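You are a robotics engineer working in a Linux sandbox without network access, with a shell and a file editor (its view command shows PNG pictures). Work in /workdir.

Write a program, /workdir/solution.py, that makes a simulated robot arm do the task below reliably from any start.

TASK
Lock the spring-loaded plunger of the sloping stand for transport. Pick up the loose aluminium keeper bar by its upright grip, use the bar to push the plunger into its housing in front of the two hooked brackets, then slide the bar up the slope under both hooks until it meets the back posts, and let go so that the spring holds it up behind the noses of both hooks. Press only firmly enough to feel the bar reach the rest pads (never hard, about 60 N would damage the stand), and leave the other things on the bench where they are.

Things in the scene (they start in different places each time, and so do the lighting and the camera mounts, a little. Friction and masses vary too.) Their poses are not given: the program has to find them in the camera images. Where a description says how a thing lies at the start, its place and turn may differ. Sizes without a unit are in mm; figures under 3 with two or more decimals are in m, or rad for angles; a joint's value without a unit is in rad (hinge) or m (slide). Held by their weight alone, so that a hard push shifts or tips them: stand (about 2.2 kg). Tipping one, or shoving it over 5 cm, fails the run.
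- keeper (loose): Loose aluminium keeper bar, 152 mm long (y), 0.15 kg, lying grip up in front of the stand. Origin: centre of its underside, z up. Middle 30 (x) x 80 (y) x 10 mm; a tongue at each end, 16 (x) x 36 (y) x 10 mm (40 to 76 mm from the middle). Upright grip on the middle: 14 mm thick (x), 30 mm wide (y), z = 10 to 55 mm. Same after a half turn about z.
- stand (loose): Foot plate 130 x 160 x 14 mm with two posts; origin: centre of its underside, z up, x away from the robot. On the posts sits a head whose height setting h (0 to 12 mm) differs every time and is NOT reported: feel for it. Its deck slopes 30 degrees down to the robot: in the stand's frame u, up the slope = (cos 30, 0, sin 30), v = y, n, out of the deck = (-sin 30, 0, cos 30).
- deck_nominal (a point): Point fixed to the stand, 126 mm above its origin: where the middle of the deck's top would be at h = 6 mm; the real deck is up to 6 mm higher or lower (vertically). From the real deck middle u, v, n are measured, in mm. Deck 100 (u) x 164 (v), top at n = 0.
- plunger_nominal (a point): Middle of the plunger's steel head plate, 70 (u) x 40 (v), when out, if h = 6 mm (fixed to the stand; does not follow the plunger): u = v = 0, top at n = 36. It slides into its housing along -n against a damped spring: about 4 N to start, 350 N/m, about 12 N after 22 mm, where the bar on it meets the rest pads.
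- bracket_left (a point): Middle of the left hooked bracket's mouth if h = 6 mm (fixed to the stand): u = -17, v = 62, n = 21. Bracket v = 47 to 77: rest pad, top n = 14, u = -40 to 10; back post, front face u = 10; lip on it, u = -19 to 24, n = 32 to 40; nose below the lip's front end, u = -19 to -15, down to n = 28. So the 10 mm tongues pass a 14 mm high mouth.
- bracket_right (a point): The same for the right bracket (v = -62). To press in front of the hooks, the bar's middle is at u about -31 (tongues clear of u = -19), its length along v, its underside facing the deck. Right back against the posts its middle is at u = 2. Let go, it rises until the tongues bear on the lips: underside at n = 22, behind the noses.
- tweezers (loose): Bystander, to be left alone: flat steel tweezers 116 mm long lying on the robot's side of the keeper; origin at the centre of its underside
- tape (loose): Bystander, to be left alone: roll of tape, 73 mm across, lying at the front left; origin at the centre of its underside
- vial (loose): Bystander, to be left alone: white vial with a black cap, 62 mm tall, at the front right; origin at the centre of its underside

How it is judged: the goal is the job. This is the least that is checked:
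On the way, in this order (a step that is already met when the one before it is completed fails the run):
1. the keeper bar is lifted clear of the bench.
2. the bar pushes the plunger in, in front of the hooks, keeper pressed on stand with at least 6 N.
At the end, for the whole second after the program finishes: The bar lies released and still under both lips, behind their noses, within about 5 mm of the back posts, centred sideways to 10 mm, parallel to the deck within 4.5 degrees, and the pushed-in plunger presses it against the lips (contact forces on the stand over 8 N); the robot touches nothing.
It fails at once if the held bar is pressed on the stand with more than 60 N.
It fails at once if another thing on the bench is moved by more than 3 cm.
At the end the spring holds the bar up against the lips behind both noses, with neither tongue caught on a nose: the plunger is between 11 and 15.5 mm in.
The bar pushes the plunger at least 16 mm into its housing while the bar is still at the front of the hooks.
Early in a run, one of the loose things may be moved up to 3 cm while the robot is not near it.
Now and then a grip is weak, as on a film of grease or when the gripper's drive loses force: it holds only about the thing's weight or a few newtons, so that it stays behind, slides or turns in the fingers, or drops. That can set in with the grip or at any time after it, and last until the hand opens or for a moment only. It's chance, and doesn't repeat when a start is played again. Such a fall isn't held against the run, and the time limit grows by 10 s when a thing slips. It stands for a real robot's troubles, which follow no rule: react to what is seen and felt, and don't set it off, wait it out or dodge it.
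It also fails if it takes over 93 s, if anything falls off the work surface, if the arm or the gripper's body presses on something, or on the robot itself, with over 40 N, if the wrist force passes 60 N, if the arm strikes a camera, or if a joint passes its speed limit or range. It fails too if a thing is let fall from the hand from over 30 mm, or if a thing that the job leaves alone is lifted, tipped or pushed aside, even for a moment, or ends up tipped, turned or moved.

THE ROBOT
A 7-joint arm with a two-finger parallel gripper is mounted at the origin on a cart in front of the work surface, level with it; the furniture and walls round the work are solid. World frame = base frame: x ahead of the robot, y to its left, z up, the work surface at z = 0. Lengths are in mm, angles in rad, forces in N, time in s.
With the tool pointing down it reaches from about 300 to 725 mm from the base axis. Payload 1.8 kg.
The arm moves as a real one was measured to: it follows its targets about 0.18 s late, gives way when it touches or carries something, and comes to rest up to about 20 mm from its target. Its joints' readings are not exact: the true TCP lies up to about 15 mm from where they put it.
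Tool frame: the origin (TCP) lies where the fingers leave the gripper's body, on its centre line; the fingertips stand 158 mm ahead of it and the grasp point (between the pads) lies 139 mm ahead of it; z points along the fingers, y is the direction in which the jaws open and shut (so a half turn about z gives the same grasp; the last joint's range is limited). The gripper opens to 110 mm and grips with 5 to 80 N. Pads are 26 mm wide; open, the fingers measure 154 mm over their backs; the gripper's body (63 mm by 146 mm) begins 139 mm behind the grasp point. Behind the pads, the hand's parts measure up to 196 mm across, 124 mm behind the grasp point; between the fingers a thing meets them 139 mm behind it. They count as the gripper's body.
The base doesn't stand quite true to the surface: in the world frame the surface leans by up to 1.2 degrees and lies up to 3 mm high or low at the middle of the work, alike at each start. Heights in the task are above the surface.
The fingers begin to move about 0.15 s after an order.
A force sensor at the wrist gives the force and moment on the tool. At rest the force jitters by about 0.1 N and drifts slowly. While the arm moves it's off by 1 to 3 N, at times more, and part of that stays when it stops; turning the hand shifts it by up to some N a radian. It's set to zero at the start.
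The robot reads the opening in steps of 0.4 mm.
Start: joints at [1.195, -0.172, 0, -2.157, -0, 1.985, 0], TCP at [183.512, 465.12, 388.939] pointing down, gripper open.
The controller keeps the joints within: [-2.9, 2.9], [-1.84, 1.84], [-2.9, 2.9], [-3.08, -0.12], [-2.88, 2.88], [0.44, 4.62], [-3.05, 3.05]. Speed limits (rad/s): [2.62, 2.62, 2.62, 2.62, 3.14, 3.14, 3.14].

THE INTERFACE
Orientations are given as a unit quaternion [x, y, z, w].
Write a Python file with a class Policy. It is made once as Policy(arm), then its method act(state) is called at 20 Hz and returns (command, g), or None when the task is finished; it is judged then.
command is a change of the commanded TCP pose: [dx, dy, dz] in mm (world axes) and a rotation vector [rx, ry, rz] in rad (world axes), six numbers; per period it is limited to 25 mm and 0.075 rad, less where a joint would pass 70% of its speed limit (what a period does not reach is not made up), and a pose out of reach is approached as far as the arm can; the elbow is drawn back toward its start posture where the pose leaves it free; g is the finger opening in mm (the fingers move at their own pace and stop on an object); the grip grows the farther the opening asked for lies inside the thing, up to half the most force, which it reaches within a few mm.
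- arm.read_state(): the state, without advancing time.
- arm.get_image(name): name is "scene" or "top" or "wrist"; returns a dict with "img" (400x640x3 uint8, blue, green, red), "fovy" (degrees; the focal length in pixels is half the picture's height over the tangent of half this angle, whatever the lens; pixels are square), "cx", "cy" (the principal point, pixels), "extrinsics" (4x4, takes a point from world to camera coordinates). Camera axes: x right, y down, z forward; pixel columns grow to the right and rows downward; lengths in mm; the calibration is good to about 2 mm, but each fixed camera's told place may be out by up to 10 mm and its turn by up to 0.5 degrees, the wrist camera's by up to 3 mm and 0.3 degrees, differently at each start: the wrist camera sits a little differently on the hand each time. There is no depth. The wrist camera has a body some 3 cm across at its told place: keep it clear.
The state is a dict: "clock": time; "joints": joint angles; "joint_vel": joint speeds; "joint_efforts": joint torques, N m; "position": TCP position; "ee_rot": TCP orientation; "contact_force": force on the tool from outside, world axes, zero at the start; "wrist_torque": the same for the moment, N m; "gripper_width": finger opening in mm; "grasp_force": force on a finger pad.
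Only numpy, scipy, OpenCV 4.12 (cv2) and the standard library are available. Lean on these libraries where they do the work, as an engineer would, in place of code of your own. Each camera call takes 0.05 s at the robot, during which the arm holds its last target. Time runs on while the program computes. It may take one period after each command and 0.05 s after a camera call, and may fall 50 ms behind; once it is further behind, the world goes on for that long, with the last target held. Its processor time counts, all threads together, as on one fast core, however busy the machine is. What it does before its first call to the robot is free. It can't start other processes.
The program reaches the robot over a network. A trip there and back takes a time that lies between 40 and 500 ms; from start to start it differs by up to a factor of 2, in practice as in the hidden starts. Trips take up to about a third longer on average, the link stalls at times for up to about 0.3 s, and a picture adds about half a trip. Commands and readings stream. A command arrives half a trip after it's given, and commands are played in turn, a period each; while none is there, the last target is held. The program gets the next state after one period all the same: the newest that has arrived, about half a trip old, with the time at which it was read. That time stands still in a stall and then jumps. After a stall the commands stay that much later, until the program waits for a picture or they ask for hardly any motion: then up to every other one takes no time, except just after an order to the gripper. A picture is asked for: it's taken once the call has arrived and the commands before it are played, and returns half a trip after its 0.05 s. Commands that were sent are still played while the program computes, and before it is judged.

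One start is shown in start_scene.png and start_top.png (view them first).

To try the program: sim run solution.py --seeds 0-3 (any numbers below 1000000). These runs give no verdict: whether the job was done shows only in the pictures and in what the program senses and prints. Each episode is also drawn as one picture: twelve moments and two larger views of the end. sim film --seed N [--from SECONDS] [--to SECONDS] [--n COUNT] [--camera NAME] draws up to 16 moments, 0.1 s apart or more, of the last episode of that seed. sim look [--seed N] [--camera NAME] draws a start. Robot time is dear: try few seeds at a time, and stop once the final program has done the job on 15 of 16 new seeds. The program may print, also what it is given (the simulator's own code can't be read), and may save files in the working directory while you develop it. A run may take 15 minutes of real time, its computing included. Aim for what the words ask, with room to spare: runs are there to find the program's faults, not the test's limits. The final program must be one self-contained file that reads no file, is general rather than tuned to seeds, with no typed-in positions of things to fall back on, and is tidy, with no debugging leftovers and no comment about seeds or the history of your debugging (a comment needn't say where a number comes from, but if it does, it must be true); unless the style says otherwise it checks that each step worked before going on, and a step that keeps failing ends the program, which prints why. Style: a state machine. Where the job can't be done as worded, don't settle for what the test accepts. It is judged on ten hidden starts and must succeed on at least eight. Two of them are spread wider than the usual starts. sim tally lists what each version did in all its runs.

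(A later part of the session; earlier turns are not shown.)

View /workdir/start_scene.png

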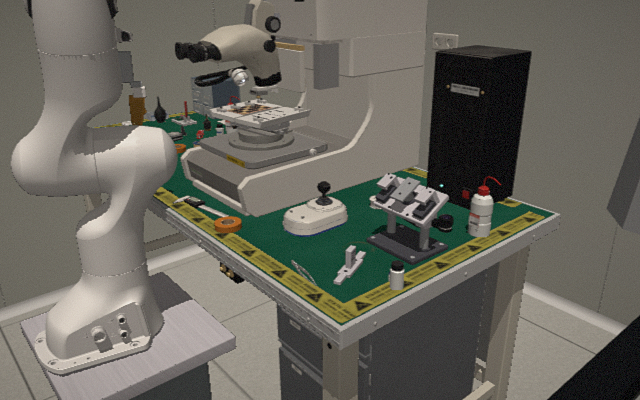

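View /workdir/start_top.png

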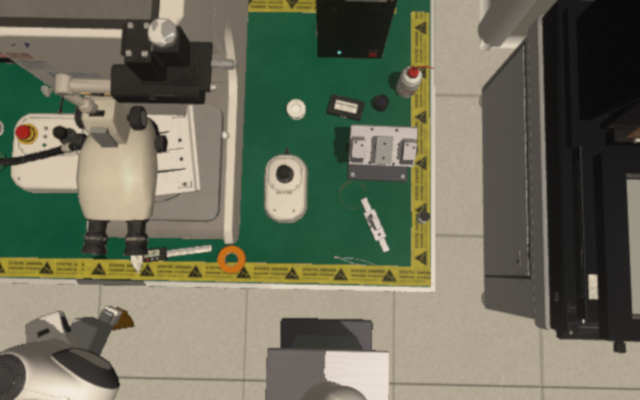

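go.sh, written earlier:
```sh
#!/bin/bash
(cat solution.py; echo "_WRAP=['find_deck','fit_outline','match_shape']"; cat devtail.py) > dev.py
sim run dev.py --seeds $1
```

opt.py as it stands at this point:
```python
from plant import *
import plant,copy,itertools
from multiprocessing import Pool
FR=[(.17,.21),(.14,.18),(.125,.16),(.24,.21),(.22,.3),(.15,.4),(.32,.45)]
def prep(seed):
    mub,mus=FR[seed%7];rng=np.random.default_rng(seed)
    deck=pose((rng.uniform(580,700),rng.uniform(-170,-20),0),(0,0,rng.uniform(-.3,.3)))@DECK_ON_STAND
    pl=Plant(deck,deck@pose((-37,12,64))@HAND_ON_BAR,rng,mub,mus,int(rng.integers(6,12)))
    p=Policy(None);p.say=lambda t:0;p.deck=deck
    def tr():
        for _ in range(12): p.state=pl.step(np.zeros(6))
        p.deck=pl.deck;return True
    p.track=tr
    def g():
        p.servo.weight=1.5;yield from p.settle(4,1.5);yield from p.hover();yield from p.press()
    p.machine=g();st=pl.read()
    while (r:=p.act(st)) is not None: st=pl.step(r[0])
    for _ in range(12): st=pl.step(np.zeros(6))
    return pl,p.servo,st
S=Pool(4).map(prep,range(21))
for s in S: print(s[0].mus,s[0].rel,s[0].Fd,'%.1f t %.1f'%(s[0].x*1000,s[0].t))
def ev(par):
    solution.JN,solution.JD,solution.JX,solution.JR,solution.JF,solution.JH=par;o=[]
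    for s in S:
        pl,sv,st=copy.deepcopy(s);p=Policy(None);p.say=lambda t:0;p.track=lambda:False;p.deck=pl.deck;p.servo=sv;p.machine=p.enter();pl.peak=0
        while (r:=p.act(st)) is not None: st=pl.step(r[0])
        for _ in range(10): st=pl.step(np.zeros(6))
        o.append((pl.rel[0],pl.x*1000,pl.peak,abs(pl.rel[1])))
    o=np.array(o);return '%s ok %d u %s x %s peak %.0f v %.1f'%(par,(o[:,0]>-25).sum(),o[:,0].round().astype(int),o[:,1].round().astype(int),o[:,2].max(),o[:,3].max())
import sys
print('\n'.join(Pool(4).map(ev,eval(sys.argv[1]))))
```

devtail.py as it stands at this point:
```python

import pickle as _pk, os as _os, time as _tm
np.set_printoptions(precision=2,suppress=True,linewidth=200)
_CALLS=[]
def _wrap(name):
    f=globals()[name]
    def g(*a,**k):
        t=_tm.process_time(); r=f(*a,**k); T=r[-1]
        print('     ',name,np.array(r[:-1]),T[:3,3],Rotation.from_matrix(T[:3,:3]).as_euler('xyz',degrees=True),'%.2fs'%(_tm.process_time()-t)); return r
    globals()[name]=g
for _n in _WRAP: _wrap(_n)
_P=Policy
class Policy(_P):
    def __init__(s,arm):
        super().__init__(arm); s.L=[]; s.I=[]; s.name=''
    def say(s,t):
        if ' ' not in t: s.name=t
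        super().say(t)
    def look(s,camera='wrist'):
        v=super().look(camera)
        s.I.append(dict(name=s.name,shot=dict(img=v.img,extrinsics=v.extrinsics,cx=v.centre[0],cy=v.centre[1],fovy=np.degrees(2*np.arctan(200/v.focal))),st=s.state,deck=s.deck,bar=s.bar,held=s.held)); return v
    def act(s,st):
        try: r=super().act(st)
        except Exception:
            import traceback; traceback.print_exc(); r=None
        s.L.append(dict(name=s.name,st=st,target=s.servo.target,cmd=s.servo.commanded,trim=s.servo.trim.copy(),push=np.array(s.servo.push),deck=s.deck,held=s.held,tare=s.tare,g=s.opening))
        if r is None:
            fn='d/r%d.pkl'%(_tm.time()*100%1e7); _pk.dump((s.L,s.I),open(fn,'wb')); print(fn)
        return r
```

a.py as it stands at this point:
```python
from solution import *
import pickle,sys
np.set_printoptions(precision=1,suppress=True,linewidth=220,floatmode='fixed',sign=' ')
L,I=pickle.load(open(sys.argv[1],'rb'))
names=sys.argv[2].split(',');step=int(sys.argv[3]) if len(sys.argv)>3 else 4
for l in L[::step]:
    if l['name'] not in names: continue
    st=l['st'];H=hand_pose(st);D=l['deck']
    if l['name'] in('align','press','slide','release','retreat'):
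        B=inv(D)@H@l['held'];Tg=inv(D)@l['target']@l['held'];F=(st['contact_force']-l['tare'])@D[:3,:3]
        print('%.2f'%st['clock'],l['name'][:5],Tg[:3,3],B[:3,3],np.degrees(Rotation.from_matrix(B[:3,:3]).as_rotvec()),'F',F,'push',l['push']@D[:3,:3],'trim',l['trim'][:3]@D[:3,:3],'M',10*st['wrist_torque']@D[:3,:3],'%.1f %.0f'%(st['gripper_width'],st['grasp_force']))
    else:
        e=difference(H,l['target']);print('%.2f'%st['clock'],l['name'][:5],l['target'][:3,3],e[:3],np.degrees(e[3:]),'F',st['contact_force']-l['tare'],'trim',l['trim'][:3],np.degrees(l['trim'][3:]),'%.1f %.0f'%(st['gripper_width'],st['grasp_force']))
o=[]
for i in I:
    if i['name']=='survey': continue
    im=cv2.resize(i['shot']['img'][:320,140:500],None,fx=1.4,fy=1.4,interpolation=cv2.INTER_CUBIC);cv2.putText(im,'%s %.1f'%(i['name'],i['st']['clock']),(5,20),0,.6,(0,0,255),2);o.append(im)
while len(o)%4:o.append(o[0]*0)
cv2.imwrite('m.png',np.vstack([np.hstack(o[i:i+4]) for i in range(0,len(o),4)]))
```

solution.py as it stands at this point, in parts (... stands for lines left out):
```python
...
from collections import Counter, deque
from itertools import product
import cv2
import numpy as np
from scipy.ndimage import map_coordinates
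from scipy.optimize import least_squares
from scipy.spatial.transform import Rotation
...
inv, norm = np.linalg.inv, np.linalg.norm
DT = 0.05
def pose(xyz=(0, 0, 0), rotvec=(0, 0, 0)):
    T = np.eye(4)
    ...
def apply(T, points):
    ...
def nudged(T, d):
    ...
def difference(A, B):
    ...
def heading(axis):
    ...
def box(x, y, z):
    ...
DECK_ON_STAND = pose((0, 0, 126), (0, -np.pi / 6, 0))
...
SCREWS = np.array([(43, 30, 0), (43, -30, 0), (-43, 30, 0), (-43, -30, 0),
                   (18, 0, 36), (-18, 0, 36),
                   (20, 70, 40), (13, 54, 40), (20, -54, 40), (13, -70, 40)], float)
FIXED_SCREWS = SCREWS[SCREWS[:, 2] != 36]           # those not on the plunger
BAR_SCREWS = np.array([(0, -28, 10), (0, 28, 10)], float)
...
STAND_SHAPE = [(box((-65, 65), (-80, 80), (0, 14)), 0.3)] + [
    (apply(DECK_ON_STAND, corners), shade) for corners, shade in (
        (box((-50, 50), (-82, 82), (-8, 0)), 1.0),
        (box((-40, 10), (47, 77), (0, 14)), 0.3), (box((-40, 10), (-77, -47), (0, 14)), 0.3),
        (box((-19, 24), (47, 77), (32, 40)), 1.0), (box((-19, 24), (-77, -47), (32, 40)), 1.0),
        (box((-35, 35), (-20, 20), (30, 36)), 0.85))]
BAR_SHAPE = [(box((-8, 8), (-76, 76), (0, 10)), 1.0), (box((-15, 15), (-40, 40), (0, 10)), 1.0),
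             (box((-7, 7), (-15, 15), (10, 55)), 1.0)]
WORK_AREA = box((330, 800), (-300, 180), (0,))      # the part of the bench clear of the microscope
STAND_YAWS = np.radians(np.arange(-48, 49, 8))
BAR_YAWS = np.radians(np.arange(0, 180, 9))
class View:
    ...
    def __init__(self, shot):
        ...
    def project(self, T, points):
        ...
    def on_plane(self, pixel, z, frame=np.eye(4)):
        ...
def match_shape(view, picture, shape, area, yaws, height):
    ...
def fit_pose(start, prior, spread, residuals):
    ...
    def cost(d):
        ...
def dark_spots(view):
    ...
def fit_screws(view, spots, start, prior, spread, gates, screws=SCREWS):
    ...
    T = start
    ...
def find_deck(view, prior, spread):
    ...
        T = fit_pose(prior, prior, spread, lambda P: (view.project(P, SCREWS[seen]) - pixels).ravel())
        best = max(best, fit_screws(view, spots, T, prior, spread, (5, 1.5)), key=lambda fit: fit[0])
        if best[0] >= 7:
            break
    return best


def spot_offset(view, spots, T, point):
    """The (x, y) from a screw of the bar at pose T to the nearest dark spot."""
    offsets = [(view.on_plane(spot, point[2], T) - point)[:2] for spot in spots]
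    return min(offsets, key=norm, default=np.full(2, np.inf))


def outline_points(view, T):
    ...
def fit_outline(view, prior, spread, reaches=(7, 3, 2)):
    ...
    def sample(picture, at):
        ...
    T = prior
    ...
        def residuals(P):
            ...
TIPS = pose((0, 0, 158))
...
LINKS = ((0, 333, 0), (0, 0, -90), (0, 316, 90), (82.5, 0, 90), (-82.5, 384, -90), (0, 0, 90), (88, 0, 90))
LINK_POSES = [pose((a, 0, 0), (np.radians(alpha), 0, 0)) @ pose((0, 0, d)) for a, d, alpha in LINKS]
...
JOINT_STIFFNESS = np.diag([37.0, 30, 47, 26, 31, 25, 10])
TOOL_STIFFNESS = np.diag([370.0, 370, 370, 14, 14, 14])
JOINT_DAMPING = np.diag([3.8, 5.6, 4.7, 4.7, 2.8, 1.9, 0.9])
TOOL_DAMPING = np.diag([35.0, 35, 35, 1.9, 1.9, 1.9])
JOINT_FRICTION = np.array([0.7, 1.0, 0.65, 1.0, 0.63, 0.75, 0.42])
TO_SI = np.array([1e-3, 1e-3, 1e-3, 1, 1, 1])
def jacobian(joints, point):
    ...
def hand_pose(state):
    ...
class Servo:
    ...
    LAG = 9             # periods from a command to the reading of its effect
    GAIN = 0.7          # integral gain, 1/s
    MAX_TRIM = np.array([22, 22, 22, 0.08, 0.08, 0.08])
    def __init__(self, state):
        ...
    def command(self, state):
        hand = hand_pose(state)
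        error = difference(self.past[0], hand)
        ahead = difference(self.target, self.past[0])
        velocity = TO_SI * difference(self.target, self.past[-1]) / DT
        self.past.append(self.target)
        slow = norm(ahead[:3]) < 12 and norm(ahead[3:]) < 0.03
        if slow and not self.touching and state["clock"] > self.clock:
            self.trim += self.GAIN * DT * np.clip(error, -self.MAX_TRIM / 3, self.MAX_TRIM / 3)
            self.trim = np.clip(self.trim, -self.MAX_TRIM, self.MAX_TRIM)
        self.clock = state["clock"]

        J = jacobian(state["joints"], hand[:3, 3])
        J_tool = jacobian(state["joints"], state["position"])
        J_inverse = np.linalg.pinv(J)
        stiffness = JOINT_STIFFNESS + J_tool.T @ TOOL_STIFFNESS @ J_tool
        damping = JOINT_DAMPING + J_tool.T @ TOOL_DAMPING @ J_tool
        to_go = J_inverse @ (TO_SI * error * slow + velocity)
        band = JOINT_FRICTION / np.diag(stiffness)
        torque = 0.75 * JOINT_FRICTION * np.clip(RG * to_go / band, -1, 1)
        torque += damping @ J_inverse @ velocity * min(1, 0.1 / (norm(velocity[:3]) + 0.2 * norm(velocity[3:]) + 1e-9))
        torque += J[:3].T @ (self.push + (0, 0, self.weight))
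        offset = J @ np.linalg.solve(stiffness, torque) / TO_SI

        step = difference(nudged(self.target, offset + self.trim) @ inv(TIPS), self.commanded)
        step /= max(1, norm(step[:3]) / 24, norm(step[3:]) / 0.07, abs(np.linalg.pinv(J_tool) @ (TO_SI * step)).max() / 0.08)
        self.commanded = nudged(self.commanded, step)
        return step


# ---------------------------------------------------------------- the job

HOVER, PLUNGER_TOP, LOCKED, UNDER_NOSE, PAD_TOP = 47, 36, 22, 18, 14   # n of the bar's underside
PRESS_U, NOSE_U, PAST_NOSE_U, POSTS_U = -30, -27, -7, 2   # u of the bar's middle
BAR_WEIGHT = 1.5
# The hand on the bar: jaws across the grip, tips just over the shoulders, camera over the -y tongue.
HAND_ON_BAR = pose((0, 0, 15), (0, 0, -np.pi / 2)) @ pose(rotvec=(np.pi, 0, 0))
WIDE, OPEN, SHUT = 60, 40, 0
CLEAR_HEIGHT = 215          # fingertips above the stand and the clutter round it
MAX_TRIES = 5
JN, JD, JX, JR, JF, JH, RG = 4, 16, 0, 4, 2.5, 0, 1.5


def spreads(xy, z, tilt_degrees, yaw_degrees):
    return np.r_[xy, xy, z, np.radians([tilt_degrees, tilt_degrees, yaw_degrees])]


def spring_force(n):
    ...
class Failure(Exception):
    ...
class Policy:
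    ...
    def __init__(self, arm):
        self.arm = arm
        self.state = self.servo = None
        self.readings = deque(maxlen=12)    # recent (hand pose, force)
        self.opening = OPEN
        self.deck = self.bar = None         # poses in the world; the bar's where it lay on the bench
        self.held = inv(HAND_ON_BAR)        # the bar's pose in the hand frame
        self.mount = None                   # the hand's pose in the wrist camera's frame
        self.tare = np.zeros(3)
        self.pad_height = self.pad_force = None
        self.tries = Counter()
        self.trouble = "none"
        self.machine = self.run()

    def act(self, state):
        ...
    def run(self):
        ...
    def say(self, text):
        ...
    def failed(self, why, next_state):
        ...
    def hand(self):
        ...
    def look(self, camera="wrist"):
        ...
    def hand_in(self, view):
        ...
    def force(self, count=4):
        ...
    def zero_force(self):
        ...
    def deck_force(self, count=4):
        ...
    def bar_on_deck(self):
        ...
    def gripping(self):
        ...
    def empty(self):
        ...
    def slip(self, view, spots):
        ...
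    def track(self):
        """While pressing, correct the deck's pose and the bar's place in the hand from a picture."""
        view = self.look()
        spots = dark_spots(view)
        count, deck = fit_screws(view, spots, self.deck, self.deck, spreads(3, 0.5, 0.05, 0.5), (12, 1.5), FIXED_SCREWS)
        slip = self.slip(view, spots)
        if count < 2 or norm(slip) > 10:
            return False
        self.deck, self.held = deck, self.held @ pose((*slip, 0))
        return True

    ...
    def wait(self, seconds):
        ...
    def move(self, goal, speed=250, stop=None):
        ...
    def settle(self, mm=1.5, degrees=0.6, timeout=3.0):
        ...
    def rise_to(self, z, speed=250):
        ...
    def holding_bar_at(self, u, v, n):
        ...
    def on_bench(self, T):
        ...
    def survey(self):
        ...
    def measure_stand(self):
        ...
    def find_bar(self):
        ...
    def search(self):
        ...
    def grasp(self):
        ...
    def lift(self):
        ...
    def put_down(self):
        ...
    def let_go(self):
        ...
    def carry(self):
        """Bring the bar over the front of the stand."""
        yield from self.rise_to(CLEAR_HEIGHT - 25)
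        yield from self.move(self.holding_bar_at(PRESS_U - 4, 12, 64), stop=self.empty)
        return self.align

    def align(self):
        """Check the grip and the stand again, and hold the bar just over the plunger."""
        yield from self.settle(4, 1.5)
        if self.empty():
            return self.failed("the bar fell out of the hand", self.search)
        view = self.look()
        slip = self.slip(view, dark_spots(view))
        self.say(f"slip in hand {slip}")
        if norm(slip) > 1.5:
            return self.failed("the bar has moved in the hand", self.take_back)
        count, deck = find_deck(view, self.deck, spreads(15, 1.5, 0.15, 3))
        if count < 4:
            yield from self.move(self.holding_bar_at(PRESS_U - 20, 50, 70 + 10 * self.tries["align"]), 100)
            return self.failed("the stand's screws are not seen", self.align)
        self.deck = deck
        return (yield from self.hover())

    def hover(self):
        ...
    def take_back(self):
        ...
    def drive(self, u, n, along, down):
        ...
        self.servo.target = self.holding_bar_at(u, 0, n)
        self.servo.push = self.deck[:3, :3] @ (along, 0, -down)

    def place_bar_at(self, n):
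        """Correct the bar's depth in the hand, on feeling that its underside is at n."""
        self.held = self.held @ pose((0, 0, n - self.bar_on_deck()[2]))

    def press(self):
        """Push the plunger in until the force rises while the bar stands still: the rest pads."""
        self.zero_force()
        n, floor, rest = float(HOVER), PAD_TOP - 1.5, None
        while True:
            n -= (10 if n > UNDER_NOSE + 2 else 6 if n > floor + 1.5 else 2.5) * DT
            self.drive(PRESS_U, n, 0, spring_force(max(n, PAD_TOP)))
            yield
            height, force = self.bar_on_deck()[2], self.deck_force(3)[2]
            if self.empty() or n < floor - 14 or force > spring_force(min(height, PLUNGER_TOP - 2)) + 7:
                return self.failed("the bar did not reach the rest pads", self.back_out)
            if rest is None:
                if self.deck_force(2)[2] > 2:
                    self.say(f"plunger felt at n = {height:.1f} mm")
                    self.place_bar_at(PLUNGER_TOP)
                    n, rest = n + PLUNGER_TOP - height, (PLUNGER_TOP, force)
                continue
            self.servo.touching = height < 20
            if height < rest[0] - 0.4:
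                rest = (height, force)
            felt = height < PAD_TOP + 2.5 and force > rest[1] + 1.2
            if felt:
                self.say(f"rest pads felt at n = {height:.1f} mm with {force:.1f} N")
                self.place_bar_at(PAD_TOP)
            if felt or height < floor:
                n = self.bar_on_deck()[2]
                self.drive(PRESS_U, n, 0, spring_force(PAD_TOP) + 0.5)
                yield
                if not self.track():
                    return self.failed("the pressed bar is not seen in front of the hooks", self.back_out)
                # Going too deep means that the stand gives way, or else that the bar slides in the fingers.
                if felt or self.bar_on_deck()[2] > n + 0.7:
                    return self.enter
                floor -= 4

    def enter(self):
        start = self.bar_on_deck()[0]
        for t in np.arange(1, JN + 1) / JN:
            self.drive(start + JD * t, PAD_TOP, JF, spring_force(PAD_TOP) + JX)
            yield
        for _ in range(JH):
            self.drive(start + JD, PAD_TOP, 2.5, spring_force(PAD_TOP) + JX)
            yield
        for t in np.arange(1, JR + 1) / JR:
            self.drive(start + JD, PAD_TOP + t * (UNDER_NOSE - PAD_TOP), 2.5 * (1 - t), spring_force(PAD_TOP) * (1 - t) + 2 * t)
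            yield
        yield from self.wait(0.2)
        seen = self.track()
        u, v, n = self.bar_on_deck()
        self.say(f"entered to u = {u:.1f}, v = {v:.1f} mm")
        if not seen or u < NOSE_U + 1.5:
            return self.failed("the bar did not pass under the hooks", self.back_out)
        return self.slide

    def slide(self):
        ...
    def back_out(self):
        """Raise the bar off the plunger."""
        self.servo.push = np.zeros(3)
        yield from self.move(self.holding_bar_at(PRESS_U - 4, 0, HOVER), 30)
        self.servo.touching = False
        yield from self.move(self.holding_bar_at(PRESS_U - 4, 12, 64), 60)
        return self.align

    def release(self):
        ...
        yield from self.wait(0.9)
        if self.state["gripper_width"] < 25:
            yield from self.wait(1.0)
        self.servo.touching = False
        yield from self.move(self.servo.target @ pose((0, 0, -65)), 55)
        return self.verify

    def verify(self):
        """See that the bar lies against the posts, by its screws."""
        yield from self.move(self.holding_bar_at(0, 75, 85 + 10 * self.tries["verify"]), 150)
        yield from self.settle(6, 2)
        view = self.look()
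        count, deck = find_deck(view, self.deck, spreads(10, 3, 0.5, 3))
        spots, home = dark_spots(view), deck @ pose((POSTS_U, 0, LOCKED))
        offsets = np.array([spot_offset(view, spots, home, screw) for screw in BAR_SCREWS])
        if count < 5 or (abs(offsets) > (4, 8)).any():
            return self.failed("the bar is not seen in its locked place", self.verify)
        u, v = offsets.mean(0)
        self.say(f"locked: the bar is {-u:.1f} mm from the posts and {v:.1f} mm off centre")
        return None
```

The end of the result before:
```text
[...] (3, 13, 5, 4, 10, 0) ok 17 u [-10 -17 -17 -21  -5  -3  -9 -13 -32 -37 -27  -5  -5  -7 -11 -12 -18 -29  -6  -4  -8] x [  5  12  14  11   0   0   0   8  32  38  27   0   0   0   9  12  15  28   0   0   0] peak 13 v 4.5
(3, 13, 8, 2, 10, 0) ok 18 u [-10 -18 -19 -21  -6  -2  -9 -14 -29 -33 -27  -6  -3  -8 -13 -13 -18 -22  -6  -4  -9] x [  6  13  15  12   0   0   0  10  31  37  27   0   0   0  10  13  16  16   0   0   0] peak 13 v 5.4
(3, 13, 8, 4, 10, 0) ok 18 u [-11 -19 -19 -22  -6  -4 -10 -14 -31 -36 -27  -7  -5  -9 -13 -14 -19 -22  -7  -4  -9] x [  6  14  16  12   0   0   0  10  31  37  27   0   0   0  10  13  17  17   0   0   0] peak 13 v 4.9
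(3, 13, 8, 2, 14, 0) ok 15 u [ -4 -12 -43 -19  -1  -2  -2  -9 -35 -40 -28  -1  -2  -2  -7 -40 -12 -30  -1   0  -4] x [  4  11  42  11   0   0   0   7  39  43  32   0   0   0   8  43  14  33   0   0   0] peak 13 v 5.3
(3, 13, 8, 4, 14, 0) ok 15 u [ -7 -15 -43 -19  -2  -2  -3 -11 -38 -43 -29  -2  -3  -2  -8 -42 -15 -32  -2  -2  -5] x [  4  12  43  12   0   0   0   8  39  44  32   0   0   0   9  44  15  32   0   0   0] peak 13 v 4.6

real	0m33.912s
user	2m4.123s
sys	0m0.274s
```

```bash
cd /workdir; export OMP_NUM_THREADS=1 OPENBLAS_NUM_THREADS=1; python3 - <<'E'
s=open('solution.py').read()
a=s.index('    def press(self):');b=s.index('    def enter(self):')
s=s[:a]+'''    def press(self):
        """Push the plunger in until the force rises while the bar stands still: the rest pads."""
        self.zero_force()
        n, rest = float(HOVER), None
        while True:
            n -= (10 if n > UNDER_NOSE + 2 else 6 if n > PAD_TOP else 3) * DT
            self.drive(PRESS_U, n, 0, spring_force(max(n, PAD_TOP)))
            yield
            height, force = self.bar_on_deck()[2], self.deck_force(3)[2]
            if self.empty() or n < -4 or force > spring_force(min(height, PLUNGER_TOP - 2)) + 7:
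                return self.failed("the bar did not reach the rest pads", self.back_out)
            if rest is None:
                if self.deck_force(2)[2] > 2:
                    self.say(f"plunger felt at n = {height:.1f} mm")
                    self.place_bar_at(PLUNGER_TOP)
                    n, rest = n + PLUNGER_TOP - height, (PLUNGER_TOP, force)
                continue
            self.servo.touching = height < 20
            if height < rest[0] - 0.4:
                rest = (height, force)
            stopped = height < PAD_TOP + 2.5 and force > rest[1] + 1.2
            # On a slippery bench the stand gives way before the force can rise.
            gives_way = height < PAD_TOP - 0.8 and force > spring_force(PAD_TOP) - 0.5 - 0.1 * (PAD_TOP - height)
            if stopped or gives_way:
                self.say(f"rest pads felt at n = {height:.1f} mm with {force:.1f} N")
                return self.enter

'''+s[b:]
a=s.index('    def enter(self):');b=s.index('        yield from self.wait(0.2)\n        seen')
s=s[:a]+'''    def enter(self):
        n = (inv(self.deck) @ self.servo.target @ self.held)[2, 3]
        for t in np.arange(1, JN + 1) / JN:
            self.drive(PRESS_U + JD * t, n, JF, spring_force(PAD_TOP) + JX)
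            yield
        for t in np.arange(1, JR + 1) / JR:
            self.drive(PRESS_U + JD, n + t * (UNDER_NOSE - n), 2.5 * (1 - t), spring_force(PAD_TOP) * (1 - t) + 2 * t)
            yield
'''+s[b:]
open('solution.py','w').write(s)
s=open('opt.py').read()
s=s.replace("    for _ in range(12): st=pl.step(np.zeros(6))\n    return pl,p.servo,st","    return pl,p.servo,st,deck,p.held").replace("pl,sv,st=copy","pl,sv,st,dk,hd=copy").replace("p.deck=pl.deck;p.servo=sv","p.deck=dk;p.held=hd;p.servo=sv").replace("range(21)","range(28)")
open('opt.py','w').write(s)
E
time python3 opt.py "[(n,d,x,r,f,h) for n,d in((2,14),(3,12),(3,16)) for x,f in ((0,2.5),(2,6),(4,6),(4,9),(7,10)) for r in (2,4) for h in (0,)]"
```

```text
0.21 [-29.2   0.1  13.8] [-0.2 -0.8 13.7] 0.1 t 9.0
0.18 [-29.9  -1.4  13.8] [ 1.0 -1.4 14.2] 3.0 t 8.6
0.16 [-31.2   1.2  13.9] [  1.0   0.3  12.2] 4.5 t 8.2
0.21 [-30.5   0.9  13.8] [-0.1  0.5 14.2] 1.3 t 9.1
0.3 [-32.3   0.8  13.6] [-2.7  1.2 15.5] 0.1 t 9.9
0.4 [-31.0   1.2  13.7] [-1.4  0.2 15.0] 0.0 t 8.1
0.45 [-31.0   0.3  13.6] [-1.4  0.0 15.4] 0.0 t 7.7
0.21 [-30.8   1.4  13.7] [  0.1   0.4  14.4] 1.6 t 9.3
0.18 [-31.0  -0.7  13.9] [  0.5   0.0  12.3] 3.3 t 9.1
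0.16 [-33.3  -0.5  14.7] [  1.2   0.7  11.5] 6.0 t 9.6
0.21 [-31.7  -0.4  13.8] [-0.2 -0.7 13.6] 5.0 t 9.5
0.3 [-31.3   0.6  13.6] [-1.7  0.5 16.3] 0.0 t 9.8
0.4 [-30.6  -0.7  13.8] [-1.2 -0.0 13.5] 0.0 t 7.3
0.45 [-31.5   2.1  13.6] [-2.0  1.7 15.4] 0.0 t 8.6
0.21 [-32.7   2.0  13.9] [-0.4  1.5 13.1] 4.6 t 10.2
0.18 [-31.8   0.6  13.9] [ 0.4 -0.2 12.5] 3.9 t 8.0
0.16 [-30.7  -0.1  13.9] [ 1.3 -0.6 13.0] 3.8 t 8.1
0.21 [-33.2   3.3  13.9] [-0.4  2.4 12.9] 4.1 t 10.1
0.3 [-32.5  -0.1  13.8] [-1.9  0.8 14.3] 0.0 t 8.6
0.4 [-31.9  -0.7  13.6] [-1.8 -0.1 15.4] 0.0 t 9.0
0.45 [-30.2  -1.7  13.8] [-0.9 -1.3 14.3] 0.0 t 8.8
0.21 [-31.9   1.4  13.8] [-0.3  0.9 13.5] 4.4 t 8.8
0.18 [-31.6   0.4  13.9] [  0.7   0.2  13.1] 4.5 t 10.5
0.16 [-30.6   1.0  13.8] [ 1.4 -0.3 13.4] 4.4 t 9.8
0.21 [-31.9   0.8  13.8] [-0.2  0.4 13.6] 4.1 t 8.3
0.3 [-34.0   0.7  13.7] [-2.8  0.0 15.3] 0.1 t 10.2
0.4 [-32.0  -0.2  13.7] [-1.8 -0.9 15.1] 0.0 t 9.7
0.45 [-30.7   1.0  13.6] [-1.2 -0.3 15.6] 0.0 t 8.8
(2, 14, 0, 2, 2.5, 0) ok 16 u [-20 -27 -28 -28 -14 -11 -17 -24 -25 -29 -27 -13 -12 -15   0 -25 -27 -27 -15 -12 -18   0 -27 -28 -27 -14 -13 -15] x [  7  12  23  17   0   0   0  10  11  23  21   0   0   0   1  14  22  19   0   0   0   1  21  25  21   0   0   0] peak 22 v 4.6
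(2, 14, 0, 4, 2.5, 0) ok 16 u [-20 -27 -28 -28 -15 -12 -18 -25 -25 -28 -27 -14 -12 -15 -24 -25 -28 -27 -15 -12 -18 -24 -27 -29 -27 -14 -13 -16] x [  7  15  22  16   0   0   0  10  11  23  20   0   0   0  11  14  22  18   0   0   0  12  19  24  20   0   0   0] peak 18 v 3.6
(2, 14, 2, 2, 6, 0) ok 24 u [-17  -2 -26 -26 -11  -9 -14 -21 -22 -28  -4 -11  -9 -12 -20 -22 -24   1 -12  -9 -15 -20 -24 -24 -25 -11 -10 -12] x [  6   2  13  11   0   0   0   9  11  25   5   0   0   0  10  13  13   1   0   0   0  11  13  16  13   0   0   0] peak 25 v 5.4
(2, 14, 2, 4, 6, 0) ok 22 u [-17 -24 -26 -26 -12  -9 -16 -21 -22 -29 -27 -12  -9 -13 -21 -23 -25 -26 -12  -9 -16 -21 -24 -25 -26 -11 -10 -14] x [  7  13  14  11   0   0   0  10  11  24  21   0   0   0  11  13  13  13   0   0   0  11  13  16  13   0   0   0] peak 18 v 4.2
(2, 14, 4, 2, 6, 0) ok 23 u [-18 -24 -26 -26 -11  -8 -14 -22 -23 -28 -27 -10  -9 -12 -21 -23 -25   1 -12  -8 -15 -21 -24  -5 -26 -11 -10 -12] x [  7  13  14  12   0   0   0  10  12  25  23   0   0   0  11  14  14   1   0   0   0  12  14   6  14   0   0   0] peak 25 v 4.4
(2, 14, 4, 4, 6, 0) ok 19 u [-18 -25 -26 -27 -12  -9 -16 -22 -23 -29 -27 -12  -9 -13 -21 -23 -25 -26 -12 -10 -16 -21 -25 -25 -26 -11 -10 -14] x [  8  14  15  12   0   0   0  11  12  24  21   0   0   0  11  14  14  14   0   0   0  12  14  17  14   0   0   0] peak 18 v 4.4
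(2, 14, 4, 2, 9, 0) ok 28 u [-15 -21 -24 -24  -8  -4 -12 -19 -20 -24  -1  -9  -4 -10 -18 -20 -22 -24  -9  -5 -12 -18 -21 -22 -23  -8  -5 -10] x [  6  12  13  11   0   0   0   9  11  13   5   0   0   0  10  13  13  13   0   0   0  10  13  16  13   0   0   0] peak 19 v 2.7
(2, 14, 4, 4, 9, 0) ok 28 u [-15 -22 -24 -24  -9  -6 -13 -19 -20 -24 -20  -9  -6 -11 -18 -20 -23 -24  -9  -6 -12 -18 -22 -23 -24  -8  -6 -12] x [  6  13  14  11   0   0   0   9  11  14  13   0   0   0  10  13  14  13   0   0   0  11  13  16  13   0   0   0] peak 18 v 2.5
(2, 14, 7, 2, 10, 0) ok 28 u [-14 -21 -24 -24  -6  -3 -11 -18 -19 -24  -2  -8  -3  -9 -17 -19 -22 -23  -6  -4 -11 -17 -21 -22 -23  -5  -4  -9] x [  7  14  14  12   0   0   0  10  12  14   7   0   0   0  11  14  14  14   0   0   0  11  15  17  14   0   0   0] peak 19 v 2.9
(2, 14, 7, 4, 10, 0) ok 28 u [-15 -23 -24 -24  -8  -6 -12 -18 -20 -24 -20  -9  -5 -10 -17 -20 -23 -23  -8  -5 -12 -18 -21 -23 -23  -8  -6 -11] x [  7  14  14  12   0   0   0  10  12  15  14   0   0   0  11  13  15  14   0   0   0  11  14  17  14   0   0   0] peak 18 v 2.8
(3, 12, 0, 2, 2.5, 0) ok 15 u [-21 -27 -31 -29 -13 -10 -17 -26 -27 -30 -28 -13 -11 -15  -2 -27 -29 -27 -14 -11 -18 -25 -28 -30 -28 -13 -12 -15] x [  9  19  24  19   0   0   0  12  14  26  22   0   0   0   2  24  25  20   0   0   0  13  22  27  22   0   0   0] peak 24 v 5.4
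(3, 12, 0, 4, 2.5, 0) ok 15 u [-21 -27 -30 -29 -14 -11 -19 -26 -27 -31 -30 -14 -12 -16 -24 -27 -30 -27 -15 -12 -19 -25 -28 -33 -29 -13 -13 -17] x [  9  18  23  18   0   0   0  12  14  25  22   0   0   0  13  22  25  19   0   0   0  13  21  27  20   0   0   0] peak 18 v 4.4
(3, 12, 2, 2, 6, 0) ok 22 u [-16 -24 -34 -26  -9  -6 -13 -20 -22 -31 -27  -9  -5 -11 -19 -22 -25 -26  -9  -6 -13 -19 -24 -25 -26  -8  -6 -11] x [  8  15  28  13   0   0   0  11  13  29  24   0   0   0  12  15  16  15   0   0   0  12  16  19  15   0   0   0] peak 18 v 5.9
(3, 12, 2, 4, 6, 0) ok 22 u [-16 -24 -33 -26 -10  -7 -14 -20 -22 -33 -27 -10  -7 -12 -19 -22 -25 -26  -9  -7 -13 -19 -24 -25  -3  -9  -8 -12] x [  8  15  27  13   0   0   0  11  13  29  22   0   0   0  12  14  16  15   0   0   0  12  15  18   2   0   0   0] peak 23 v 5.0
(3, 12, 4, 2, 6, 0) ok 20 u [-17 -25 -33 -27  -9  -6 -13 -21 -22 -30 -27 -10  -6 -11 -20 -23 -25 -26  -9  -6 -13 -20 -25 -26 -26  -8  -6 -12] x [  9  16  27  18   0   0   0  13  15  28  24   0   0   0  13  17  17  16   0   0   0  14  17  20  16   0   0   0] peak 18 v 6.2
(3, 12, 4, 4, 6, 0) ok 20 u [-17 -26 -32 -27 -10  -8 -15 -22 -22 -32 -28 -11  -7 -13 -20 -23 -25 -26 -10  -8 -14 -20 -25 -26  -4 -10  -9 -13] x [ 10  16  27  17   0   0   0  13  14  28  23   0   0   0  13  15  17  16   0   0   0  13  16  19   3   0   0   0] peak 23 v 5.2
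(3, 12, 4, 2, 9, 0) ok 27 u [-13 -21 -24 -24  -4  -2  -8 -17 -18 -36 -24  -5  -2  -7 -15 -19 -21 -23  -4  -2  -8 -15 -20 -22 -23  -3  -2  -7] x [  8  15  15  13   0   0   0  11  13  34  18   0   0   0  11  15  16  15   0   0   0  12  16  19  16   0   0   0] peak 18 v 6.6
(3, 12, 4, 4, 9, 0) ok 27 u [-13 -22 -23 -24  -5  -3  -9 -17 -19 -38 -19  -5  -4  -8 -16 -19 -21 -23  -5  -3  -9 -16 -21 -23  -5  -4  -4  -8] x [  8  15  14  13   0   0   0  11  13  34  14   0   0   0  11  13  16  15   0   0   0  11  15  17   4   0   0   0] peak 20 v 5.3
(3, 12, 7, 2, 10, 0) ok 27 u [-12 -21 -25 -23  -4  -1  -8 -16 -18 -22 -24  -4  -2  -7 -15 -19 -21 -22  -3  -1  -7 -16 -20 -23 -23  -3  -2  -6] x [  9  17  17  14   0   0   0  12  15  17  20   0   0   0  13  17  18  17   0   0   0  13  18  21  17   0   0   0] peak 18 v 4.1
(3, 12, 7, 4, 10, 0) ok 28 u [-13 -23 -24 -23  -4  -2  -8 -18 -19 -23 -19  -5  -3  -7 -16 -19 -22 -22  -4  -2  -8 -17 -21 -24  -7  -4  -3  -7] x [  9  16  15  14   0   0   0  12  14  17  16   0   0   0  12  14  17  16   0   0   0  12  16  19   5   0   0   0] peak 20 v 4.2
(3, 16, 0, 2, 2.5, 0) ok 19 u [-18 -26 -29 -27  -9  -4 -12 -22 -24 -28 -27  -8  -4 -10  -2 -24 -26 -27 -10  -4 -13 -21  -2 -27 -27  -8  -8 -10] x [  9  15  27  21   0   0   0  12  14  28  25   0   0   0   5  17  17  24   0   0   0  13   5  20  25   0   0   0] peak 18 v 5.4
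(3, 16, 0, 4, 2.5, 0) ok 18 u [-18 -26 -29 -27 -10  -5 -14 -23 -24 -28 -27 -10  -7 -12 -21  -3 -26 -27 -10  -8 -14 -21 -27 -27 -27  -9  -8 -12] x [  9  15  26  20   0   0   0  12  14  27  24   0   0   0  13   6  17  22   0   0   0  14  17  19  22   0   0   0] peak 19 v 4.2
(3, 16, 2, 2, 6, 0) ok 26 u [-12 -21 -23 -24  -4  -1  -9 -17 -19 -31 -25  -4  -1  -7 -16 -19 -22 -24  -4  -2  -9 -16 -21 -22 -24  -3  -2  -7] x [  8  15  16  14   0   0   0  11  14  33  19   0   0   0  12  16  16  16   0   0   0  12  16  19  16   0   0   0] peak 18 v 5.4
(3, 16, 2, 4, 6, 0) ok 27 u [-13 -21 -23 -24  -5  -3 -10 -17 -19 -33 -15  -5  -2  -8 -16 -20 -22 -24  -5  -3  -9 -16 -21 -22  -2  -4  -3  -8] x [  8  15  15  14   0   0   0  11  14  33  13   0   0   0  12  15  16  16   0   0   0  12  16  19   5   0   0   0] peak 21 v 4.7
(3, 16, 4, 2, 6, 0) ok 25 u [-13 -22 -24 -25  -4  -1  -9 -18 -20 -31 -26  -5  -1  -7 -17 -20 -23 -24  -4  -2  -9 -17 -22 -23 -24  -3  -2  -8] x [  9  17  17  15   0   0   0  13  15  33  20   0   0   0  13  17  18  17   0   0   0  14  18  21  17   0   0   0] peak 18 v 5.8
(3, 16, 4, 4, 6, 0) ok 26 u [-14 -23 -25 -25  -5  -3 -11 -19 -20 -33 -15  -6  -3  -9 -17 -20 -23 -24  -5  -3 -10 -17 -22 -23  -2  -4  -3  -9] x [ 10  17  16  15   0   0   0  13  15  33  13   0   0   0  13  16  18  17   0   0   0  14  17  20   5   0   0   0] peak 21 v 5.0
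(3, 16, 4, 2, 9, 0) ok 28 u [ -9 -17 -20 -21   0   2  -4 -13 -15 -18 -22   0   1  -3 -12 -15 -18 -21   0   2  -4 -12 -17 -19 -21   1   2  -2] x [  8  16  15  14   0   0   0  11  13  16  19   0   0   0  11  16  16  16   0   0   0  12  16  20  16   0   0   0] peak 18 v 3.9
(3, 16, 4, 4, 9, 0) ok 28 u [ -9 -19 -20 -21   0   1  -5 -13 -15 -19  -9  -1   0  -3 -12 -16 -18 -21  -1   2  -4 -12 -18 -20  -4   0   1  -3] x [  8  15  15  14   0   0   0  11  13  16  11   0   0   0  11  14  16  16   0   0   0  11  15  18   7   0   0   0] peak 18 v 4.1
(3, 16, 7, 2, 10, 0) ok 28 u [ -8 -17 -21 -21   1   2  -3 -13 -15 -19 -21   0   1  -2 -11 -15 -17 -20   1   2  -3 -12 -17 -19 -20   2   2  -2] x [  9  17  17  15   0   0   0  12  15  17  21   0   0   0  13  17  18  17   0   0   0  13  18  21  18   0   0   0] peak 18 v 4.2
(3, 16, 7, 4, 10, 0) ok 28 u [ -9 -19 -20 -21   0   1  -4 -14 -15 -20  -7  -1   0  -3 -12 -15 -18 -20   0   2  -4 -12 -18 -20  -6   1   1  -3] x [  9  17  16  15   0   0   0  12  14  17  11   0   0   0  12  15  17  16   0   0   0  12  16  19   9   0   0   0] peak 18 v 4.1

real	0m45.874s
user	2m43.354s
sys	0m0.341s
```

```bash
cd /workdir; export OMP_NUM_THREADS=1 OPENBLAS_NUM_THREADS=1; python3 - <<'E'
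s=open('solution.py').read()
a=s.index('    def enter(self):');b=s.index('    def verify(self):')
s=s[:a]+'''    def nudge(self, down):
        """A short brisk push up the slope, over before the stand can pick up speed; then ease off."""
        u, _, n = (inv(self.deck) @ self.servo.target @ self.held)[:3, 3]
        for t in (0.5, 1):
            self.drive(u + NUDGE * t, n, 9, down + 4)       # the extra force accelerates the arm
            yield
        for t in (1 / 3, 2 / 3, 1):
            self.drive(u + NUDGE, n + t * (UNDER_NOSE - n), 2.5 * (1 - t), down + t * (LIGHT_PUSH - down))
            yield
        yield from self.wait(0.2)

    def enter(self):
        """Get the tongues under the noses, which then take the spring's load off the hand.

        Sliding slowly against the full load would drag the stand along a slippery bench.
        """
        yield from self.nudge(spring_force(PAD_TOP))
        if not self.track():
            return self.failed("the stand or the bar is not seen", self.back_out)
        u, v, n = self.bar_on_deck()
        self.say(f"entered to u = {u:.1f}, v = {v:.1f}, n = {n:.1f} mm")
        if u < NOSE_U - 1 or (u < NOSE_U + 3 and n > UNDER_NOSE + 2.5):
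            return self.failed("the bar did not pass under the hooks", self.back_out)
        return self.slide

    def slide(self):
        """Slide the bar on under the hooks until it meets the back posts."""
        u, _, start_height = self.bar_on_deck()
        along, overtime = 3.0, 0.0
        while overtime < 2.5:
            if u < POSTS_U:
                u += 8 * DT
            else:
                overtime += DT
                along += 1.5 * DT
            self.drive(u, UNDER_NOSE if u < PAST_NOSE_U else LOCKED, along, LIGHT_PUSH)
            yield
            reached, _, height = self.bar_on_deck()
            dragging = height < start_height - 3
            if reached > POSTS_U - 0.5 or -self.deck_force()[0] > 7.5 or dragging:
                break
        if not self.track():
            return self.failed("the stand or the bar is not seen", self.slide)
        u, v, n = self.bar_on_deck()
        self.say(f"slid to u = {u:.1f}, v = {v:.1f}, n = {n:.1f} mm")
        if u > POSTS_U - 1.5:
            return self.release
        if u < POSTS_U - 6:
            self.drive(u, n, 0, LIGHT_PUSH)
            yield
            yield from self.nudge(LIGHT_PUSH)
            self.track()
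        return self.failed("the bar is short of the posts", self.slide)

    def back_out(self):
        """Raise the bar off the plunger."""
        self.servo.push = np.zeros(3)
        yield from self.move(self.holding_bar_at(PRESS_U - 4, 0, HOVER), 30)
        self.servo.touching = False
        yield from self.move(self.holding_bar_at(*OVERLOOK), 60)
        return self.align

    def release(self):
        """Leave the bar to the spring, open the fingers and withdraw."""
        u, _, n = self.bar_on_deck()
        self.drive(u, max(n, LOCKED) + 1, 0, 0)
        self.servo.weight = 0.0
        yield from self.wait(0.7)
        self.opening = WIDE
        yield from self.wait(0.8)
        if self.state["gripper_width"] < 25:
            return self.failed("the fingers have not opened", self.release)
        self.servo.touching = False
        yield from self.move(self.servo.target @ pose((0, 0, -65)), 55)
        return self.verify

'''+s[b:]
s=s.replace("JN, JD, JX, JR, JF, JH, RG = 4, 16, 0, 4, 2.5, 0, 1.5\n","").replace("RG * to_go","1.5 * to_go")
s=s.replace("BAR_WEIGHT = 1.5\n","OVERLOOK = (-36, 12, 64)    # the bar's u, v, n for a last look at the stand\nNUDGE = 14\nBAR_WEIGHT, LIGHT_PUSH = 1.5, 1.5\n")
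s=s.replace("self.holding_bar_at(PRESS_U - 4, 12, 64)","self.holding_bar_at(*OVERLOOK)")
s=s.replace("        self.pad_height = self.pad_force = None\n","")
s=s.replace('''        count, deck = fit_screws(view, spots, self.deck, self.deck, spreads(3, 0.5, 0.05, 0.5), (12, 1.5), FIXED_SCREWS)
''','''        count, deck = follow_deck(view, spots, self.deck)
''').replace("if count < 2 or norm(slip) > 10","if count < 3 or norm(slip) > 10")
s=s.replace('''def spot_offset(''','''def follow_deck(view, spots, deck):
    """The deck's pose when the stand may have been pushed a little way along the bench."""
    if len(spots) == 0:
        return 0, deck

    def misfit(T):
        return np.minimum(norm(view.project(T, FIXED_SCREWS)[:, None] - spots, axis=2).min(1), 6).sum()
    stand = deck @ inv(DECK_ON_STAND)
    start = min((stand @ pose((x, y, 0)) @ DECK_ON_STAND for x in range(-6, 37, 2) for y in range(-6, 7, 3)), key=misfit)
    return fit_screws(view, spots, start, start, spreads(3, 0.5, 0.05, 1.5), (6, 1.5), FIXED_SCREWS)


def spot_offset(''')
s=s.replace('''        if norm(slip) > 1.5:
            return self.failed("the bar has moved in the hand", self.take_back)
''','''        if norm(slip) > 3.5:
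            return self.failed("the bar has moved in the hand", self.take_back)
''')
open('solution.py','w').write(s)
s=open('devtail.py').read()
s=s.replace("        if r is None:\n","        if st['clock']>91 : r=None\n        if r is None:\n")
open('devtail.py','w').write(s)
E
sed -i "s/'match_shape'/'follow_deck'/" go.sh; sed -i "s/'align','press'/'align','enter','press'/" a.py; python3 plant.py && ./go.sh 1-3
```

```text
seed 0 mub 0.17 mus 0.21: t 13.3 rel [  2.0   2.7  23.0] stand 6.9 vmax 2.8 peak 14.2  su al pr en sl re 
seed 1 mub 0.17 mus 0.21: t 12.6 rel [  1.9   4.6  22.8] stand 9.5 vmax 4.7 peak 13.9  su al pr en sl re 
seed 2 mub 0.17 mus 0.21: t 13.6 rel [ 2.0 -5.5 22.9] stand 11.2 vmax 5.6 peak 14.8  su al pr en sl re 
seed 3 mub 0.17 mus 0.21: t 15.4 rel [ 1.9 -5.4 22.8] stand 12.3 vmax 5.6 peak 15.8  su al pr en sl re 
seed 4 mub 0.14 mus 0.18: t 15.4 rel [ 1.9 -3.1 22.8] stand 16.6 vmax 3.8 peak 12.5  su al pr en sl re 
seed 5 mub 0.14 mus 0.18: t 13.8 rel [ 2.0 -3.1 22.8] stand 13.9 vmax 3.4 peak 13.1  su al pr en sl re 
seed 6 mub 0.14 mus 0.18: t 13.9 rel [ 2.0 -1.3 22.7] stand 15.5 vmax 1.3 peak 13.6  su al pr en sl re 
seed 7 mub 0.14 mus 0.18: t 15.9 rel [ 1.9 -3.0 22.6] stand 17.0 vmax 3.6 peak 14.2  su al pr en sl re 
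seed 8 mub 0.24 mus 0.20: t 23.7 rel [ 1.9 -0.2 22.7] stand 57.5 vmax 0.7 peak 13.7  su al pr en sl sl sl sl re 
seed 9 mub 0.24 mus 0.20: t 20.6 rel [ 2.0 -2.5 22.7] stand 39.7 vmax 4.6 peak 13.0  su al pr en sl sl sl re 
seed 10 mub 0.24 mus 0.20: t 60.0 rel [  2.9   3.6  24.1] stand -274.2 vmax 13.3 peak 22.1  su al pr en ba al pr ba al pr ba al pr ba al 
seed 11 mub 0.24 mus 0.20: t 60.0 rel [  2.9   9.1  24.2] stand -254.5 vmax 10.4 peak 23.2  su al pr en ba al pr ba al pr ba al pr ba al 
seed 12 mub 0.22 mus 0.30: t 11.1 rel [  2.1   2.8  22.9] stand 0.2 vmax 2.9 peak 14.2  su al pr en sl re 
seed 13 mub 0.22 mus 0.30: t 12.5 rel [ 2.1 -3.5 22.7] stand 0.4 vmax 3.6 peak 16.2  su al pr en sl re 
seed 14 mub 0.22 mus 0.30: t 13.4 rel [ 2.0 -3.1 23.0] stand 0.0 vmax 3.7 peak 15.7  su al pr en sl re 
seed 15 mub 0.22 mus 0.30: t 10.9 rel [  1.8   0.9  22.9] stand 0.0 vmax 1.0 peak 14.8  su al pr en sl re 
seed 16 mub 0.32 mus 0.45: t 13.2 rel [  2.2   1.8  22.7] stand 0.3 vmax 1.9 peak 16.3  su al pr en sl re 
seed 17 mub 0.32 mus 0.45: t 14.7 rel [ 2.2 -2.8 22.7] stand 0.4 vmax 3.3 peak 16.6  su al pr en sl re 
seed 18 mub 0.32 mus 0.45: t 13.6 rel [ 2.3 -0.6 22.6] stand 0.4 vmax 2.1 peak 15.0  su al pr en sl re 
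seed 19 mub 0.32 mus 0.45: t 13.9 rel [  2.2   2.0  22.5] stand 0.2 vmax 2.0 peak 15.8  su al pr en sl re 
seed 20 mub 0.30 mus 0.25: t 20.1 rel [  1.8   2.3  22.7] stand 35.2 vmax 2.3 peak 14.6  su al pr en sl sl sl re 
seed 21 mub 0.30 mus 0.25: t 18.4 rel [ 1.9 -3.0 22.7] stand 36.8 vmax 3.3 peak 14.2  su al pr en sl sl sl re 
seed 22 mub 0.30 mus 0.25: t 25.9 rel [ 2.3 -1.2 22.8] stand 43.6 vmax 1.3 peak 15.4  su al pr en sl sl sl sl re 
seed 23 mub 0.30 mus 0.25: t 18.5 rel [  1.9   0.5  22.8] stand 30.8 vmax 1.0 peak 14.9  su al pr en sl sl sl re 
seed 1: ran (43.45 s, 0.47 s of it while the program computed)
  peaks (forces smoothed over 0.04 s; joint_speed as a share of its limit): {'wrist_N': 11.8, 'joint_speed': 0.3}
  printed:
      0.0 s  survey
      2.7 s  measure_stand
          find_deck [10] [ 612.33 -169.56  127.84] [ -0.47 -29.88   1.19] 0.02s
      6.6 s  find_bar
          fit_outline [  1. 110.] [514.99 -36.48   6.4 ] [ 0.07  0.25 85.9 ] 0.06s
      9.7 s  grasp
          fit_outline [  0.98 153.  ] [513.55 -34.17   2.44] [-0.    0.14 86.24] 0.05s
     19.9 s  lift
          fit_outline [  0.96 102.  ] [521.96 -31.53  23.56] [-1.66 -0.64 86.31] 0.04s
          fit_outline [  0.97 103.  ] [521.95 -31.65  23.18] [-0.97  0.08 86.26] 0.04s
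     21.4 s  carry
     24.3 s  align
     26.1 s  slip in hand [-0.16 -0.07]
          find_deck [5] [ 610.61 -170.43  126.94] [ -0.45 -29.88   1.22] 0.04s
     30.1 s  press
     31.8 s  plunger felt at n = 34.9 mm
     34.2 s  rest pads felt at n = 13.8 mm with 12.4 N
     34.2 s  enter
          follow_deck [4] [ 610.59 -170.47  126.69] [ -0.45 -29.87   1.32] 0.01s
     35.1 s  entered to u = -4.2, v = -2.5, n = 22.0 mm
     35.1 s  slide
          follow_deck [4] [ 610.96 -170.73  126.51] [ -0.46 -29.87   1.36] 0.01s
     36.5 s  slid to u = 2.0, v = -2.2, n = 22.4 mm
     36.5 s  release
     39.8 s  verify
          find_deck [8] [ 611.93 -170.65  126.86] [ -0.53 -29.66   1.24] 0.02s
     42.0 s  locked: the bar is 0.1 mm from the posts and -2.0 mm off centre
    d/r2206023.pkl
seed 2: ran (40.3 s, 0.53 s of it while the program computed)
  peaks (forces smoothed over 0.04 s; joint_speed as a share of its limit): {'wrist_N': 11.52, 'joint_speed': 0.32}
  printed:
      0.0 s  survey
      2.6 s  measure_stand
          find_deck [9] [681.73 -95.77 132.68] [ -0.48 -29.76   1.77] 0.03s
      6.2 s  find_bar
          fit_outline [ 0.86 94.  ] [520.62  -1.15   8.06] [ 0.17  0.04 91.25] 0.05s
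      9.2 s  grasp
          fit_outline [  0.89 141.  ] [519.04   2.63   2.58] [ 0.03  0.05 91.63] 0.06s
     19.3 s  lift
          fit_outline [  0.98 107.  ] [527.49   2.5   25.13] [-2.45 -0.54 91.49] 0.06s
          fit_outline [  0.98 108.  ] [527.49   2.4   24.47] [-1.05  0.1  91.42] 0.05s
     20.7 s  carry
     23.7 s  align
     24.8 s  slip in hand [-0.23  0.06]
          find_deck [6] [681.45 -95.62 132.27] [ -0.42 -29.78   1.81] 0.04s
     27.1 s  press
     28.6 s  plunger felt at n = 36.4 mm
     31.5 s  rest pads felt at n = 13.2 mm with 11.9 N
     31.5 s  enter
          follow_deck [4] [684.15 -95.36 132.13] [ -0.43 -29.78   1.8 ] 0.01s
     32.5 s  entered to u = -9.2, v = -1.1, n = 18.2 mm
     32.5 s  slide
          follow_deck [4] [684.46 -95.4  132.07] [ -0.43 -29.77   1.88] 0.01s
     33.6 s  slid to u = 2.0, v = -1.0, n = 22.2 mm
     33.6 s  release
     36.9 s  verify
          find_deck [9] [684.96 -95.79 132.56] [ -0.47 -29.75   1.74] 0.01s
     38.9 s  locked: the bar is 0.0 mm from the posts and -0.9 mm off centre
    d/r2205619.pkl
seed 3: ran (40.39 s, 0.58 s of it while the program computed)
  peaks (forces smoothed over 0.04 s; joint_speed as a share of its limit): {'wrist_N': 12.55, 'joint_speed': 0.39}
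  printed:
      0.0 s  survey
      2.6 s  measure_stand
          find_deck [10] [611.12 -77.54 130.32] [ -0.1  -30.1   -3.12] 0.02s
      6.2 s  find_bar
          fit_outline [  1. 109.] [402.87 -94.1    5.54] [-0.18  0.01 68.45] 0.05s
      9.6 s  grasp
          fit_outline [  0.99 158.  ] [402.23 -90.44   5.27] [-0.25  0.01 68.8 ] 0.05s
     18.7 s  lift
          fit_outline [  0.88 100.  ] [409.57 -90.84  29.97] [-0.43 -1.42 68.67] 0.06s
          fit_outline [  0.89 100.  ] [409.6  -91.08  29.61] [-1.24 -0.17 68.76] 0.05s
     20.1 s  carry
     22.8 s  align
     24.5 s  slip in hand [-0.15 -0.04]
          find_deck [5] [610.09 -77.62 130.25] [ -0.06 -30.11  -3.19] 0.02s
     26.9 s  press
     28.5 s  plunger felt at n = 35.4 mm
     31.0 s  rest pads felt at n = 14.0 mm with 12.8 N
     31.0 s  enter
          follow_deck [4] [609.67 -77.26 129.83] [ -0.07 -30.11  -3.13] 0.01s
     31.9 s  entered to u = -4.8, v = -1.3, n = 22.0 mm
     31.9 s  slide
          follow_deck [4] [610.19 -77.62 129.55] [ -0.08 -30.11  -3.05] 0.01s
     33.4 s  slid to u = 1.9, v = -1.0, n = 22.7 mm
     33.4 s  release
     36.6 s  verify
          find_deck [9] [611.21 -77.77 129.75] [ -0.14 -30.08  -3.12] 0.02s
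     38.9 s  locked: the bar is 0.2 mm from the posts and -0.8 mm off centre
    d/r2206135.pkl
seed 1 drawn, picture: /workdir/pics/film_11_1.png
seed 2 drawn, picture: /workdir/pics/film_11_2.png
seed 3 drawn, picture: /workdir/pics/film_11_3.png
3 run
```

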